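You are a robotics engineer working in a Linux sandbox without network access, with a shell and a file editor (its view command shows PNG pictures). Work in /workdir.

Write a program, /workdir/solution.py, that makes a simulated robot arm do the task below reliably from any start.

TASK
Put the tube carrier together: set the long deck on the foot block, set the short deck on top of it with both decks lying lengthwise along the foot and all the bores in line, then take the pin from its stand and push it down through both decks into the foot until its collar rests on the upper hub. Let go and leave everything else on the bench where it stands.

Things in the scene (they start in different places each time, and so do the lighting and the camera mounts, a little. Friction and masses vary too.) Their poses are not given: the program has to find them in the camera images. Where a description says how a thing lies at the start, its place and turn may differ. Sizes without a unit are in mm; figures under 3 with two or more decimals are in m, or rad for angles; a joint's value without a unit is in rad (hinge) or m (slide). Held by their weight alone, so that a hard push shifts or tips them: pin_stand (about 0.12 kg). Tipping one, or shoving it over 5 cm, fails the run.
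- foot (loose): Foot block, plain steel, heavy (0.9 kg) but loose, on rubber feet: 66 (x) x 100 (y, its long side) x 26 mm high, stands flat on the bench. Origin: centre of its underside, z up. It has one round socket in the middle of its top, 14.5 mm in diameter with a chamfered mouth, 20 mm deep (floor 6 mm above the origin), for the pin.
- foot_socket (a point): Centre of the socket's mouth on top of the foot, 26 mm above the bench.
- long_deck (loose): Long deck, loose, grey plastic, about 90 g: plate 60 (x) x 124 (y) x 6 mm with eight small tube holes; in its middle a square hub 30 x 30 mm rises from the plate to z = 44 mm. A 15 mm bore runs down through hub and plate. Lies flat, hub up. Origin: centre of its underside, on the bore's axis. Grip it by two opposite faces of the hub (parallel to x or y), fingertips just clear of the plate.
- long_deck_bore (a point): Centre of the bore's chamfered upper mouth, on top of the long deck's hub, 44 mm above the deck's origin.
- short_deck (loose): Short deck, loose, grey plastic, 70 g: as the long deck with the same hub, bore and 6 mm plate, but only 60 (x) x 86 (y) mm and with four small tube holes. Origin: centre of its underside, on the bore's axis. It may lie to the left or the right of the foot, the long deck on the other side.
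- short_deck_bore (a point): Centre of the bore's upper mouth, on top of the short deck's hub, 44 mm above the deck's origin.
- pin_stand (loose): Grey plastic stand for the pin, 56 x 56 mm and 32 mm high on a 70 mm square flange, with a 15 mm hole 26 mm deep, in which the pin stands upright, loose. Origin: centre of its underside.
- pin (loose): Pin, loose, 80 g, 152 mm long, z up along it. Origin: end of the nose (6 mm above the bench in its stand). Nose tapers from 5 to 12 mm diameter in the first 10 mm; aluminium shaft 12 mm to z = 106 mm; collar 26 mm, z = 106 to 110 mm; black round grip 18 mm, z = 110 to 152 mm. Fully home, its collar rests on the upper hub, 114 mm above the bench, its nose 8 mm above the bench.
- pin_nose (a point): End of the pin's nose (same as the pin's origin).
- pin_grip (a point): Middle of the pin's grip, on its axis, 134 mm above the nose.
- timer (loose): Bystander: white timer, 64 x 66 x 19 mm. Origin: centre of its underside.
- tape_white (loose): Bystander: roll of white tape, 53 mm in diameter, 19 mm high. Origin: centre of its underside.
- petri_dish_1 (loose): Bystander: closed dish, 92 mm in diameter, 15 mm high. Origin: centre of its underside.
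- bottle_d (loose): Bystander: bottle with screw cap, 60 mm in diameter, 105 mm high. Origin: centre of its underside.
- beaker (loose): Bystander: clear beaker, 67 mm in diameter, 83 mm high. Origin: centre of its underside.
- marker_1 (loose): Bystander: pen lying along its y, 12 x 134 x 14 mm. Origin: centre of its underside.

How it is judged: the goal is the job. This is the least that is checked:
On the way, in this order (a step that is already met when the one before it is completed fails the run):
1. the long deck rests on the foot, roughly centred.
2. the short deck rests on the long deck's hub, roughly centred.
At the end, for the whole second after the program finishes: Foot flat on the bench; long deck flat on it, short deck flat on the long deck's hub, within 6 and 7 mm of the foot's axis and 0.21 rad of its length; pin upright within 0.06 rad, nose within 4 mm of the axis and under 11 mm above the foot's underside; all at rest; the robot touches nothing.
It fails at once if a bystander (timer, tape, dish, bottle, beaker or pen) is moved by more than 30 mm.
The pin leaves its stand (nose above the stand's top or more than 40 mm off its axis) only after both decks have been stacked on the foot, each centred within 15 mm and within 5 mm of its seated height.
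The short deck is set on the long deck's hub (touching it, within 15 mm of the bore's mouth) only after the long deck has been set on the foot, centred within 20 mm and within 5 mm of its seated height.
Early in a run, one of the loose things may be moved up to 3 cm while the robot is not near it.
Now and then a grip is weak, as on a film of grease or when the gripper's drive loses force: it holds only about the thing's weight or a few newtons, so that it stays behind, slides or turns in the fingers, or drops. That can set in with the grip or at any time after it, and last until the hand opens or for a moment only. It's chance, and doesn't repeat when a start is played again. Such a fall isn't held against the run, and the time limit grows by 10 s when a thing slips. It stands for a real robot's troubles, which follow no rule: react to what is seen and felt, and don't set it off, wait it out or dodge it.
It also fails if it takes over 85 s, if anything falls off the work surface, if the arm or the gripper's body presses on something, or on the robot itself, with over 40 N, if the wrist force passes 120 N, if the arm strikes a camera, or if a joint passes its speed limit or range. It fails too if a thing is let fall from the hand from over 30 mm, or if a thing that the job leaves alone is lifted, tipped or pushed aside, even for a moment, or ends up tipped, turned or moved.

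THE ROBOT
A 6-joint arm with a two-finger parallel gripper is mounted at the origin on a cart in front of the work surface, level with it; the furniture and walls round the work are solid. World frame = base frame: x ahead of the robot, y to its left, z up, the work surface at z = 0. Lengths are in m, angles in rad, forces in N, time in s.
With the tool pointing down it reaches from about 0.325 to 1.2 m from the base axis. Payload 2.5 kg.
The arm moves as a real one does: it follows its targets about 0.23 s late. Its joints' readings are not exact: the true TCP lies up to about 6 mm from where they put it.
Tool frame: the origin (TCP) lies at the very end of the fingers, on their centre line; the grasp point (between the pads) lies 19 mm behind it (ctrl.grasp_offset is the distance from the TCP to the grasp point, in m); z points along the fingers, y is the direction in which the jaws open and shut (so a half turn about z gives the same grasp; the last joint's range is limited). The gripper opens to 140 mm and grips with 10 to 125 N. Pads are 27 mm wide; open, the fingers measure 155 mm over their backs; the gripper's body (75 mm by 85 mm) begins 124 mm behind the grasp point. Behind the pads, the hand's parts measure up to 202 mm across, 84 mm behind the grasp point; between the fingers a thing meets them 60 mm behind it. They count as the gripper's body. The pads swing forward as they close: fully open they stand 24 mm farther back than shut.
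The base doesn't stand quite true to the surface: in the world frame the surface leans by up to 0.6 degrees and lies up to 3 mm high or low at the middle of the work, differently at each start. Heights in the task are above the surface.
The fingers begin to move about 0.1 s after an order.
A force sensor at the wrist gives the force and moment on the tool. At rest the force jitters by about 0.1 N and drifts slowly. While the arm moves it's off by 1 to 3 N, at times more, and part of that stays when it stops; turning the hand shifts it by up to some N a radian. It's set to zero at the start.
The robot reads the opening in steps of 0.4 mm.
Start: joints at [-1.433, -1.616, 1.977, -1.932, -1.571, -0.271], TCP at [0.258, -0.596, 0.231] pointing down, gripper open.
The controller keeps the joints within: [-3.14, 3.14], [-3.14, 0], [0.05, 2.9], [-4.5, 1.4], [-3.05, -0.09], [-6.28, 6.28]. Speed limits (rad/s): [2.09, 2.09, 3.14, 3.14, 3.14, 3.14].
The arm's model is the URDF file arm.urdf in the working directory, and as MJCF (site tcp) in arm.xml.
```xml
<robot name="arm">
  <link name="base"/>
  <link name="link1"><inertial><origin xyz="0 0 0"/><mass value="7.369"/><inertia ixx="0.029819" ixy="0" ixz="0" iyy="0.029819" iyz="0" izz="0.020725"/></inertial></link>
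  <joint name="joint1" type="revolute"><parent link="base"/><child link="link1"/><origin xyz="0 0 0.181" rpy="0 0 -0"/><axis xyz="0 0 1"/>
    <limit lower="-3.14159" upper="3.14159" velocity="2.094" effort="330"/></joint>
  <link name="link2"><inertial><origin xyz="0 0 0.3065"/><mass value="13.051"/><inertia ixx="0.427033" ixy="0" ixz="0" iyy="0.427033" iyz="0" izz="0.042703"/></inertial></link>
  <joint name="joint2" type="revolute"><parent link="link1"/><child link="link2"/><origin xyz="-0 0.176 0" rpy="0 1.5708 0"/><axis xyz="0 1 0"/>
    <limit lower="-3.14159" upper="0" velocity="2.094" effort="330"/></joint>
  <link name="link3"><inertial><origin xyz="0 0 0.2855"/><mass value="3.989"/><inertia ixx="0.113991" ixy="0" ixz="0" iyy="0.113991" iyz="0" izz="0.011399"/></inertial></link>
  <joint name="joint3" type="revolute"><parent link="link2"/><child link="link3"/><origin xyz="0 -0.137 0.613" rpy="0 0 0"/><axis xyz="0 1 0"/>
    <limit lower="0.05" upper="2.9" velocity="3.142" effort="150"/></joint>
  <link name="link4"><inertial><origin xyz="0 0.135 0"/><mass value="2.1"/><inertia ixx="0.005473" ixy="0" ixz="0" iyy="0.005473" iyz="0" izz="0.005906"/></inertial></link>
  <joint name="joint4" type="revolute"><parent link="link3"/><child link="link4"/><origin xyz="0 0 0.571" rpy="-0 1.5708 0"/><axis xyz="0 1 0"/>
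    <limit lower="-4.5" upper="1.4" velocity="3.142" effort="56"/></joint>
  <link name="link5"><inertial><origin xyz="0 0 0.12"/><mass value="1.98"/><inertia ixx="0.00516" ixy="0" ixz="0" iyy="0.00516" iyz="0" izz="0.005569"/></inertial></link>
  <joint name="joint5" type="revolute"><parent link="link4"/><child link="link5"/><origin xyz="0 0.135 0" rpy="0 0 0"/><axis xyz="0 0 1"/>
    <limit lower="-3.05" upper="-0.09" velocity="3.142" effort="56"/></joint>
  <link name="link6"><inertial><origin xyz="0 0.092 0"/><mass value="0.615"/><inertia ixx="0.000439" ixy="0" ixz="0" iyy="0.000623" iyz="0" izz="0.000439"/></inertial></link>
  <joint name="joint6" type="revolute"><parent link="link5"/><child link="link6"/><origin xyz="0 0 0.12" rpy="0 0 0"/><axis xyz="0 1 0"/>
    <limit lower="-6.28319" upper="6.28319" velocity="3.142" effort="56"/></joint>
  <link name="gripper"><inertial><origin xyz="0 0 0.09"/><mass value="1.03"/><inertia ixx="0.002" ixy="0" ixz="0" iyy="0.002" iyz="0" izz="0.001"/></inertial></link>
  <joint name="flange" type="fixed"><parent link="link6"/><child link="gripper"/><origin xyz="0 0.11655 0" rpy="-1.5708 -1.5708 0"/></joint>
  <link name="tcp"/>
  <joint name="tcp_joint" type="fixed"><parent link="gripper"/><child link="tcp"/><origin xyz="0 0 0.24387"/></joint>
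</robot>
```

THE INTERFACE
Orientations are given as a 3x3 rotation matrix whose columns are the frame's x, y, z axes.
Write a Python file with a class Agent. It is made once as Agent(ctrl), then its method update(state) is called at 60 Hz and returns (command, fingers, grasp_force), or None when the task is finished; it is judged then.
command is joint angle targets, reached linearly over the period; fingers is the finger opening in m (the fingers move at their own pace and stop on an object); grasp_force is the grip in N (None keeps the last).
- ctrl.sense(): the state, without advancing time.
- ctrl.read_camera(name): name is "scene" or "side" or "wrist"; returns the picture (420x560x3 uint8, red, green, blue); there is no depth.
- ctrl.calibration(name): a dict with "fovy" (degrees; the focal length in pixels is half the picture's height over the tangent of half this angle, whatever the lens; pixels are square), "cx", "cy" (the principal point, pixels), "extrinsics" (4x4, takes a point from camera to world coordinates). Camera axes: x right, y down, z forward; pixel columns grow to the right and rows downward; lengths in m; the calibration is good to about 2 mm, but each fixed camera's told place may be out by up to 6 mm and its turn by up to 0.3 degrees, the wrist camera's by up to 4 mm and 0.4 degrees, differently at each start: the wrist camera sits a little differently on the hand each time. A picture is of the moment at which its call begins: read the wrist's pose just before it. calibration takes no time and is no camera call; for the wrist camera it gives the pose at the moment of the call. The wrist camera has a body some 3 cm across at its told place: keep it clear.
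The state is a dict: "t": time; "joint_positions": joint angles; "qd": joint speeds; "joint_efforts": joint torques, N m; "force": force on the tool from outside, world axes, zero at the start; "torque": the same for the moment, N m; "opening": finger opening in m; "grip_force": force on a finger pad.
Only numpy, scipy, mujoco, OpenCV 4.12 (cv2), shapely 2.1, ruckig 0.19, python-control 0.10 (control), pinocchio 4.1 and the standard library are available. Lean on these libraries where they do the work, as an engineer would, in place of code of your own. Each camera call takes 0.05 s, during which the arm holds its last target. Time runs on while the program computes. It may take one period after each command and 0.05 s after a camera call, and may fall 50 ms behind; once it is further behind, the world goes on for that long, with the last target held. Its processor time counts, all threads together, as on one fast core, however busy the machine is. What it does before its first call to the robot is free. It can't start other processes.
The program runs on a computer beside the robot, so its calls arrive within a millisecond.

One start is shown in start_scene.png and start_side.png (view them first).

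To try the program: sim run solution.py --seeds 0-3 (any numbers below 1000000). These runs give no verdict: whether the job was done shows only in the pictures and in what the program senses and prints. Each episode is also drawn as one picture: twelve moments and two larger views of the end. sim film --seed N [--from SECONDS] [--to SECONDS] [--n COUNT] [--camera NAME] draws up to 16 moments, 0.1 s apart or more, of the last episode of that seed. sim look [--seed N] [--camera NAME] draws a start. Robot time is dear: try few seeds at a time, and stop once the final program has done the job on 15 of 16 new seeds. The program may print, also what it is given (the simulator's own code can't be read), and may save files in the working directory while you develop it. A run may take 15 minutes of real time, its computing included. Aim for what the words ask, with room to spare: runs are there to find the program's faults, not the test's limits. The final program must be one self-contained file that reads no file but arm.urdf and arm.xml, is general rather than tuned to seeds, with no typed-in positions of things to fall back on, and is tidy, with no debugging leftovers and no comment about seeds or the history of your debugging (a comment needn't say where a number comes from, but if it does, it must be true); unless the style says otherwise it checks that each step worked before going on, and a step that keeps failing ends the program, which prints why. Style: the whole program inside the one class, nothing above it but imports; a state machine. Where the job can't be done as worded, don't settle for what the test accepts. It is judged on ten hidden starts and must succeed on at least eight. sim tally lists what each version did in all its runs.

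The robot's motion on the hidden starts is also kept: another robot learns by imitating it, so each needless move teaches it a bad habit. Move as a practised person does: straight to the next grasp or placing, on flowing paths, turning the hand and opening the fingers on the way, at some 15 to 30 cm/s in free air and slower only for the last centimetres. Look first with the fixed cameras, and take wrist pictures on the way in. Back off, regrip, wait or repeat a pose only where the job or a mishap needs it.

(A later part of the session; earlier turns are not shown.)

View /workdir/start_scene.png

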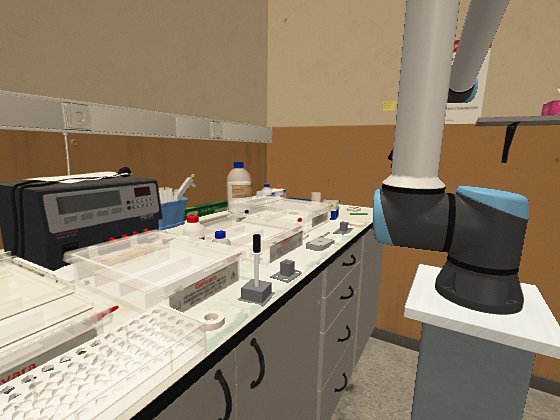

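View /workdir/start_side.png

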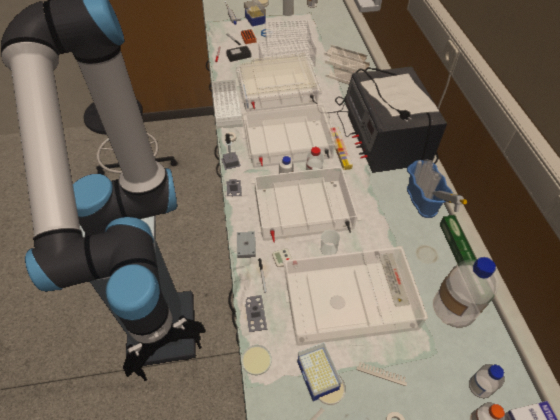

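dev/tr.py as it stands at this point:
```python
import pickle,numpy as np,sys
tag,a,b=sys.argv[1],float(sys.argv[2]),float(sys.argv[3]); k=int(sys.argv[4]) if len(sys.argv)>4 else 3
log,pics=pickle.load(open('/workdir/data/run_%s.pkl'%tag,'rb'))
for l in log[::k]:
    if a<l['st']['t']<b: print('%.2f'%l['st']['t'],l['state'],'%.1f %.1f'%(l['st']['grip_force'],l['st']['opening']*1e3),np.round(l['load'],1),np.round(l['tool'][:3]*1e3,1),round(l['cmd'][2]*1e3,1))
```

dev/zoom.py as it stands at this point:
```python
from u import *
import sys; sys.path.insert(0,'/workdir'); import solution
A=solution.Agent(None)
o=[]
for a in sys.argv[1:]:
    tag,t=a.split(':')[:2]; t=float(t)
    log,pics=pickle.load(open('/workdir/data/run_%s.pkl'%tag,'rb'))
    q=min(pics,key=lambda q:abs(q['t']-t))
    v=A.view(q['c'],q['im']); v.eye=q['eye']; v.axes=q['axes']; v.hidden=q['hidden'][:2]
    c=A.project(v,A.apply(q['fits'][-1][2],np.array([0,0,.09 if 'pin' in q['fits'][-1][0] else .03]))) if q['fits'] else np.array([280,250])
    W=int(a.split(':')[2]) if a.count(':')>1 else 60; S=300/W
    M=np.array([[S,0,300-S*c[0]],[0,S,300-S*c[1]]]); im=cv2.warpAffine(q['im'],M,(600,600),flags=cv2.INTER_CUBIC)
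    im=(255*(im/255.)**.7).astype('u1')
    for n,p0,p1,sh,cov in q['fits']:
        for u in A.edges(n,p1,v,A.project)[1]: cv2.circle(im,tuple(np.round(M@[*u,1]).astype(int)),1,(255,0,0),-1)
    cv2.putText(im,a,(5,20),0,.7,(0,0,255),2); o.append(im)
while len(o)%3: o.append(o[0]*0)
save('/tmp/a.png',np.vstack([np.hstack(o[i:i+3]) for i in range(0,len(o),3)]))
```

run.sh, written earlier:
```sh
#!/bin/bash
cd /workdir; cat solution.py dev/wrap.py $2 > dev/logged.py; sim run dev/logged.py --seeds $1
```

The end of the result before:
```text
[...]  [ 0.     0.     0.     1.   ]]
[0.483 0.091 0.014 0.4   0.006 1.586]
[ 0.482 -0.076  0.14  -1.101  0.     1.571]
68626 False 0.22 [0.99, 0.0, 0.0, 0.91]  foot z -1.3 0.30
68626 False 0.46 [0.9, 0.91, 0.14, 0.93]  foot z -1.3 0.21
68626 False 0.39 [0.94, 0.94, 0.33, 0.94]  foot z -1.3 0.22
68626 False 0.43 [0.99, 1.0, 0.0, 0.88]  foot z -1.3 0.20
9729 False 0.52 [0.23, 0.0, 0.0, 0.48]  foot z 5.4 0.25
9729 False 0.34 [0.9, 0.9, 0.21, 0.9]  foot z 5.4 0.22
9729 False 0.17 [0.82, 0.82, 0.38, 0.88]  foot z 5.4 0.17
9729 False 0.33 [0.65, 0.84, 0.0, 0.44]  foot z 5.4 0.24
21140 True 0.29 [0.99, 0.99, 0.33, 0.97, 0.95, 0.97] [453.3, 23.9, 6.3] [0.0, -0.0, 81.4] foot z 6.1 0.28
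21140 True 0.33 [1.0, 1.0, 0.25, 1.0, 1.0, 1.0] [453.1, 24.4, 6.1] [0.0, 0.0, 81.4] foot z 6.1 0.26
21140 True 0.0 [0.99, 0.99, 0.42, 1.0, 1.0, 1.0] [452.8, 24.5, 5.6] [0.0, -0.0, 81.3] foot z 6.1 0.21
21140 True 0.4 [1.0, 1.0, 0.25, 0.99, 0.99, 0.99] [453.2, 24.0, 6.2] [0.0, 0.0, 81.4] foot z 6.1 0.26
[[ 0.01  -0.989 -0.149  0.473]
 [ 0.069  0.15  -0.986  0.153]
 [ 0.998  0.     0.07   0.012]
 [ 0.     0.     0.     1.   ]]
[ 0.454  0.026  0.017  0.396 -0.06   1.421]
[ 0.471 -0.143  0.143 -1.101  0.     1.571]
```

```bash
cd /workdir; mkdir -p data/old2; cp data/run_* data/old2; dev/run.sh 10,13 dev/d2.py
```

```text
seed 10: ran (32.55 s, 0.75 s of it while the program computed)
  peaks (forces smoothed over 0.04 s; joint_speed as a share of its limit): {'wrist_N': 20.62, 'joint_speed': 0.47}
  printed:
    drop plan (2, 0.36)
    tag 3836
    dropping at 17.3, 0.358 from the foot
    17.7 s: the pin slipped out of the fingers; trying again.
    30.1 s: the pin does not sit right on the short deck; trying again.
    The tube carrier is assembled.
    reach@0.0 grip@3.2 lift@3.4 carry@3.8 seat@5.5 [left -0.5] release@6.3 [off 0.2 -0.1 -0.5 yaw -0.00] reach@6.8 grip@9.2 lift@9.4 carry@9.8 seat@11.4 [left 0.8] release@12.0 [off 0.2 -0.0 0.8 yaw -0.00] reach@12.6 grip@15.7 lift@16.0 carry@16.4 recover@17.7 [off -128.2 260.4 -2.1 yaw -0.00] reach@18.7 grip@23.7 lift@23.9 carry@24.4 seat@26.9 [left -2.0] release@29.5 [off 0.0 -0.1 -2.0 yaw -0.00] [off 0.2 -0.0 -0.4 yaw -0.00] finish@30.1 None@30.8
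    min grip [25, 24, 0] max side load in pin seat 0.9
seed 13: ran (36.03 s, 0.36 s of it while the program computed)
  peaks (forces smoothed over 0.04 s; joint_speed as a share of its limit): {'wrist_N': 26.92, 'joint_speed': 0.5}
  printed:
    drop plan (2, 0.36)
    tag 21140
    5.7 s: the long deck did not come up with the hand; trying again.
    dropping at 19.9, 0.357 from the foot
    20.2 s: the pin slipped out of the fingers; trying again.
    27.7 s: the pin did not come up with the hand; trying again.
    29.4 s: the pin did not come up with the hand; trying again.
    31.2 s: the pin did not come up with the hand; trying again.
    32.9 s: the pin did not come up with the hand; trying again.
    34.7 s: giving up: the pin did not come up with the hand.
    reach@0.0 grip@4.3 lift@4.5 recover@5.7 [off 22.5 200.1 -20.2 yaw 0.01] reach@5.8 grip@5.9 lift@6.1 carry@6.5 seat@8.2 [left -0.7] release@8.9 [off 0.2 -0.1 -0.5 yaw 0.00] reach@9.5 grip@11.8 lift@12.0 carry@12.4 seat@14.1 [left 1.2] release@14.6 [off 0.2 -0.2 1.3 yaw 0.00] reach@15.2 grip@18.3 lift@18.6 carry@19.0 recover@20.2 [off 7.4 292.0 -2.0 yaw -0.00] reach@21.3 grip@26.3 lift@26.5 recover@27.7 [off 9.5 293.3 -0.8 yaw -0.00] reach@27.8 grip@28.0 lift@28.2 recover@29.4 [off 9.6 293.3 -0.7 yaw -0.00] reach@29.6 grip@29.8 lift@30.0 recover@31.2 [off 9.4 293.3 -0.7 yaw -0.00] reach@31.3 grip@31.5 lift@31.8 recover@32.9 [off 9.5 293.2 -0.7 yaw -0.00] reach@33.1 grip@33.3 lift@33.5 None@34.7
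    min grip [14, 25, 0] max side load in pin seat 0.0
seed 10 drawn, picture: /workdir/pics/film_34_10.png
seed 13 drawn, picture: /workdir/pics/film_34_13.png
2 run
```

```bash
cd /workdir; python dev/tr.py 21140 4.5 5.8 3;  python dev/show.py 21140 25.5 28 2>/dev/null | cut -c1-250; python dev/tr.py 21140 26.2 27.4 4; python dev/show.py 3836 22.5 31 2>/dev/null | cut -c1-250; python dev/zoom.py 21140:26.6:150 21140:27.0:150 3836:25.5:150 3836:26.6:150 3836:30.1:150 3836:30.2:150
```

View /tmp/a.png

View /workdir/pics/film_34_10.png

```text
4.58 lift 25.6 29.0 [-1.1  0.2  6. ] [485.5  73.4  19. ] 19.2
4.63 lift 25.7 29.0 [-3.   0.5  8.1] [485.5  73.4  19. ] 21.6
4.68 lift 25.0 29.0 [-0.7  0.3  3.2] [485.5  73.4  19.1] 25.2
4.73 lift 24.9 29.0 [ 0.2 -0.5 -1.3] [485.3  73.5  19.4] 30.4
4.78 lift 24.9 29.0 [ 0.2 -0.3 -2. ] [485.1  73.5  20.4] 36.3
4.83 lift 16.0 29.3 [ 0.1 -0.2 -2.1] [485.1  73.5  22.4] 42.5
4.88 lift 14.7 29.3 [ 0.2 -0.  -2.1] [485.1  73.5  25.5] 48.2
4.93 lift 14.5 29.3 [ 0.1 -0.4 -1.8] [485.1  73.5  29.4] 52.9
4.98 lift 14.5 29.3 [-0.1 -0.6 -1.2] [485.2  73.5  34.1] 56.0
5.03 lift 14.5 29.3 [-0.1 -0.6 -1. ] [485.3  73.5  39. ] 35.6
5.08 lift 14.5 29.3 [ 0.1 -0.6  1.7] [485.6  73.4  43.1] 34.9
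5.13 lift 14.5 29.3 [ 0.8 -0.4  0.9] [486.1  73.3  43.4] 33.0
5.18 lift 14.5 29.3 [0.9 0.4 0. ] [485.8  73.4  41.6] 30.3
5.23 lift 14.5 29.3 [ 0.4  0.3 -0.8] [485.5  73.4  39.3] 27.3
5.28 lift 14.5 29.3 [ 0.3  0.5 -0.9] [485.4  73.4  36.9] 24.3
5.33 lift 14.5 29.3 [ 0.3 -0.2 -0.5] [485.3  73.4  34.4] 21.6
5.38 lift 14.5 29.3 [ 0.5 -0.8 -0.4] [485.3  73.4  31.8] 19.7
5.43 lift 14.5 29.3 [-0.3 -0.  -0.8] [485.3  73.4  29.1] 18.9
5.48 lift 14.5 29.3 [-0.2  0.6 -0.9] [485.3  73.4  26.5] 18.8
5.53 lift 14.5 29.3 [ 0.2  0.  -0.5] [485.2  73.5  24.1] 18.8
5.58 lift 14.5 29.3 [ 0.3  0.1 -0.7] [485.2  73.5  22.4] 18.8
5.63 lift 14.5 29.3 [-0.   0.3 -0.8] [485.1  73.5  21.1] 18.8
5.68 recover 14.5 29.3 [-0.  -0.1 -1.1] [485.1  73.5  20.2] 20.5
5.73 recover 14.5 29.3 [ 0.4 -0.1 -0.9] [485.2  73.5  19.7] 20.5
5.78 recover 0.0 31.6 [ 0.5  0.1 -0.3] [485.1  73.5  19.6] 20.5
25.6 | fallen pin 0.93 [448.9  26.9   8.4] [-0.   0.  77.9] | fallen pin 0.93 [448.9  27.    7.6] [-0.   0.  77.9] 
25.9 | fallen pin 0.93 [448.7  26.7   9.7] [ 0.   0.  77.9] | fallen pin 0.94 [448.8  26.9   8. ] [ 0.   0.  77.9] 
26.5 | H:pin 0.34 [116.4  -3.2 -55. ] [  0.  -62.9   0. ] 
27.0 | H:pin 0.35 [115.8  -3.2 -54.9] [  0.1 -62.8   0. ] | H:pin 0.47 [103.9  -3.1 -79. ] [  0.1 -60.    0. ] 
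27.8 | fallen pin 0.93 [448.5  26.6   9.1] [-0.   0.  77.8] | fallen pin 0.94 [448.5  26.8   8. ] [-0.   0.  77.8] 
26.23 reach 0.0 39.9 [ 0.3  0.1 -0.4] [445.9  29.6  20.1] 18.0
26.30 grip 0.0 39.9 [ 0.1 -0.   0.2] [446.   29.6  19.2] 18.0
26.37 grip 0.0 39.9 [0.1 0.  0.1] [445.9  29.6  18.6] 18.0
26.43 grip 0.0 30.1 [-0.1  0.3  0.2] [446.   29.6  18.3] 18.0
26.50 lift 25.7 15.8 [-0.  -0.   0.9] [446.   29.6  18.2] 18.0
26.62 lift 25.3 15.8 [-0.6 -0.4  1.8] [446.   29.6  18.1] 19.9
26.68 lift 25.3 15.8 [-0.4 -0.4  1.2] [446.   29.6  18.1] 24.4
26.75 lift 25.2 15.8 [ 0.1 -0.2 -1. ] [445.9  29.7  18.8] 32.1
26.82 lift 25.2 15.8 [ 0.4  0.2 -1.9] [445.8  29.7  20.9] 42.7
26.88 lift 25.2 15.8 [ 0.3  0.5 -2.1] [445.8  29.7  25. ] 55.4
26.95 lift 25.2 15.8 [ 0.1  0.3 -1.5] [445.8  29.7  31.5] 68.7
27.07 lift 25.2 15.8 [-0.2  0.1 -0. ] [446.1  29.5  48.1] 34.9
27.13 lift 25.2 15.8 [0.3 0.1 5.1] [447.1  28.8  54.5] 32.1
27.20 lift 25.2 15.8 [-0.2  0.4  1.1] [447.1  28.8  49.9] 28.3
27.27 lift 25.2 15.8 [ 0.3 -0.1 -0.9] [446.5  29.2  43.3] 24.3
27.33 lift 25.2 15.8 [ 0.5  0.2 -0.4] [446.2  29.4  37.3] 20.6
22.7 | fallen pin 0.85 [484.6  82.3   6. ] [ 0.  -0.  91.3] | fallen pin 0.82 [484.6  84.8   3.4] [ 0.  -0.  91.3] 
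23.0 | fallen pin 0.89 [484.6  82.9   4.2] [ 0.  -0.  91.3] | fallen pin 0.85 [484.6  84.9   3.2] [ 0.  -0.  91.3] 
23.3 | fallen pin 0.94 [484.7  82.8   4.3] [ 0.  -0.  91.3] | fallen pin 0.85 [484.6  84.9   3.1] [ 0.  -0.  91.3] 
23.9 | H:pin 0.59 [116.3   2.3 -55.4] [  0.2 -62.6   0.1] 
24.4 | H:pin 0.57 [116.    2.4 -56.1] [  0.2 -62.2   0.1] | H:pin 0.44 [126.2   2.4 -38.1] [  0.3 -70.9   0.1] 
24.7 | H:pin 0.61 [115.7   2.4 -56.6] [  0.2 -61.9   0.1] | H:pin 0.44 [126.2   2.4 -38.2] [  0.3 -70.8   0.1] | short deck 0.00 [445.8 -36.3  73.6] [  0.  -0. -21.] | short deck 0.00 [481.8 -72.3  73.6] [  0.  -0. -26.] 
25.0 | H:pin 0.55 [116.7   2.3 -55. ] [  0.2 -62.9   0.1] | H:pin 0.44 [126.1   2.4 -38.4] [  0.3 -70.8   0.1] | short deck 0.11 [437.2 -29.8  74.4] [  0.   -0.  -28.1] | short deck 0.00 [481.8 -72.3  73.6] [  0.  -0. -26.] 
25.3 | H:pin 0.59 [115.8   2.3 -56.4] [  0.2 -62.    0.1] | H:pin 0.40 [124.4   2.2 -38.1] [  0.2 -70.6   0.1] | short deck 0.15 [484.7 -51.8  75.4] [  0.   -0.  -26.3] | short deck 0.11 [481.1 -73.1  73.9] [  0.  -0. -26.] 
25.6 | H:pin 0.61 [115.7   2.3 -56.8] [  0.2 -61.8   0.1] | H:pin 0.33 [124.4   2.5 -38.1] [  0.2 -70.6   0.1] | short deck 0.88 [480.6 -74.7  75.1] [  0.    0.  -24.8] | short deck 0.81 [480.8 -74.5  74.9] [  0.   -0.  -25.9] 
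25.9 | H:pin 0.59 [115.5   2.2 -57. ] [  0.1 -61.7   0.1] | H:pin 0.57 [111.8   2.4 -63.4] [  0.3 -58.7   0.1] | short deck 0.41 [484.6 -43.2  69.6] [  0.   -0.  -25.7] | short deck 0.00 [481.6 -72.9  74.4] [  0.   -0.  -25.9] 
26.2 | H:pin 0.25 [115.4   2.2 -54.4] [  0.2 -62.9   0.1] | H:pin 0.46 [105.    2.2 -73.9] [  0.1 -53.4   0.1] | short deck 0.89 [480.  -75.9  74.6] [  0.    0.  -26.2] | short deck 0.89 [480.1 -75.3  75.4] [  0.  -0. -26.] 
26.5 | pin head 0.29 [478.9 -42.8 137.8] [ 7.3  0.2 89.7] | pin head 0.31 [478.9 -42.8 137.8] [ 7.3  0.2 89.7] | short deck 0.91 [480.3 -76.3  74.7] [  0.   0. -26.] | short deck 0.91 [480.3 -75.9  75.1] [  0.   0. -26.] 
26.8 | pin head 0.32 [480.  -72.4 135. ] [ 0.6  0.  90. ] | pin head 0.32 [480.  -72.4 135. ] [ 0.6  0.  90. ] | short deck 0.95 [480.6 -76.   75.5] [  0.1   0.  -26.3] | short deck 0.93 [480.6 -75.6  75.8] [  0.    0.  -26.1] 
30.1 | pin head 0.49 [480.7 -75.5  13.5] [ 0.   0.  90.1] 
30.1 | pin head 0.59 [480.7 -75.5  13.6] [ 0.   0.  90.1]
```

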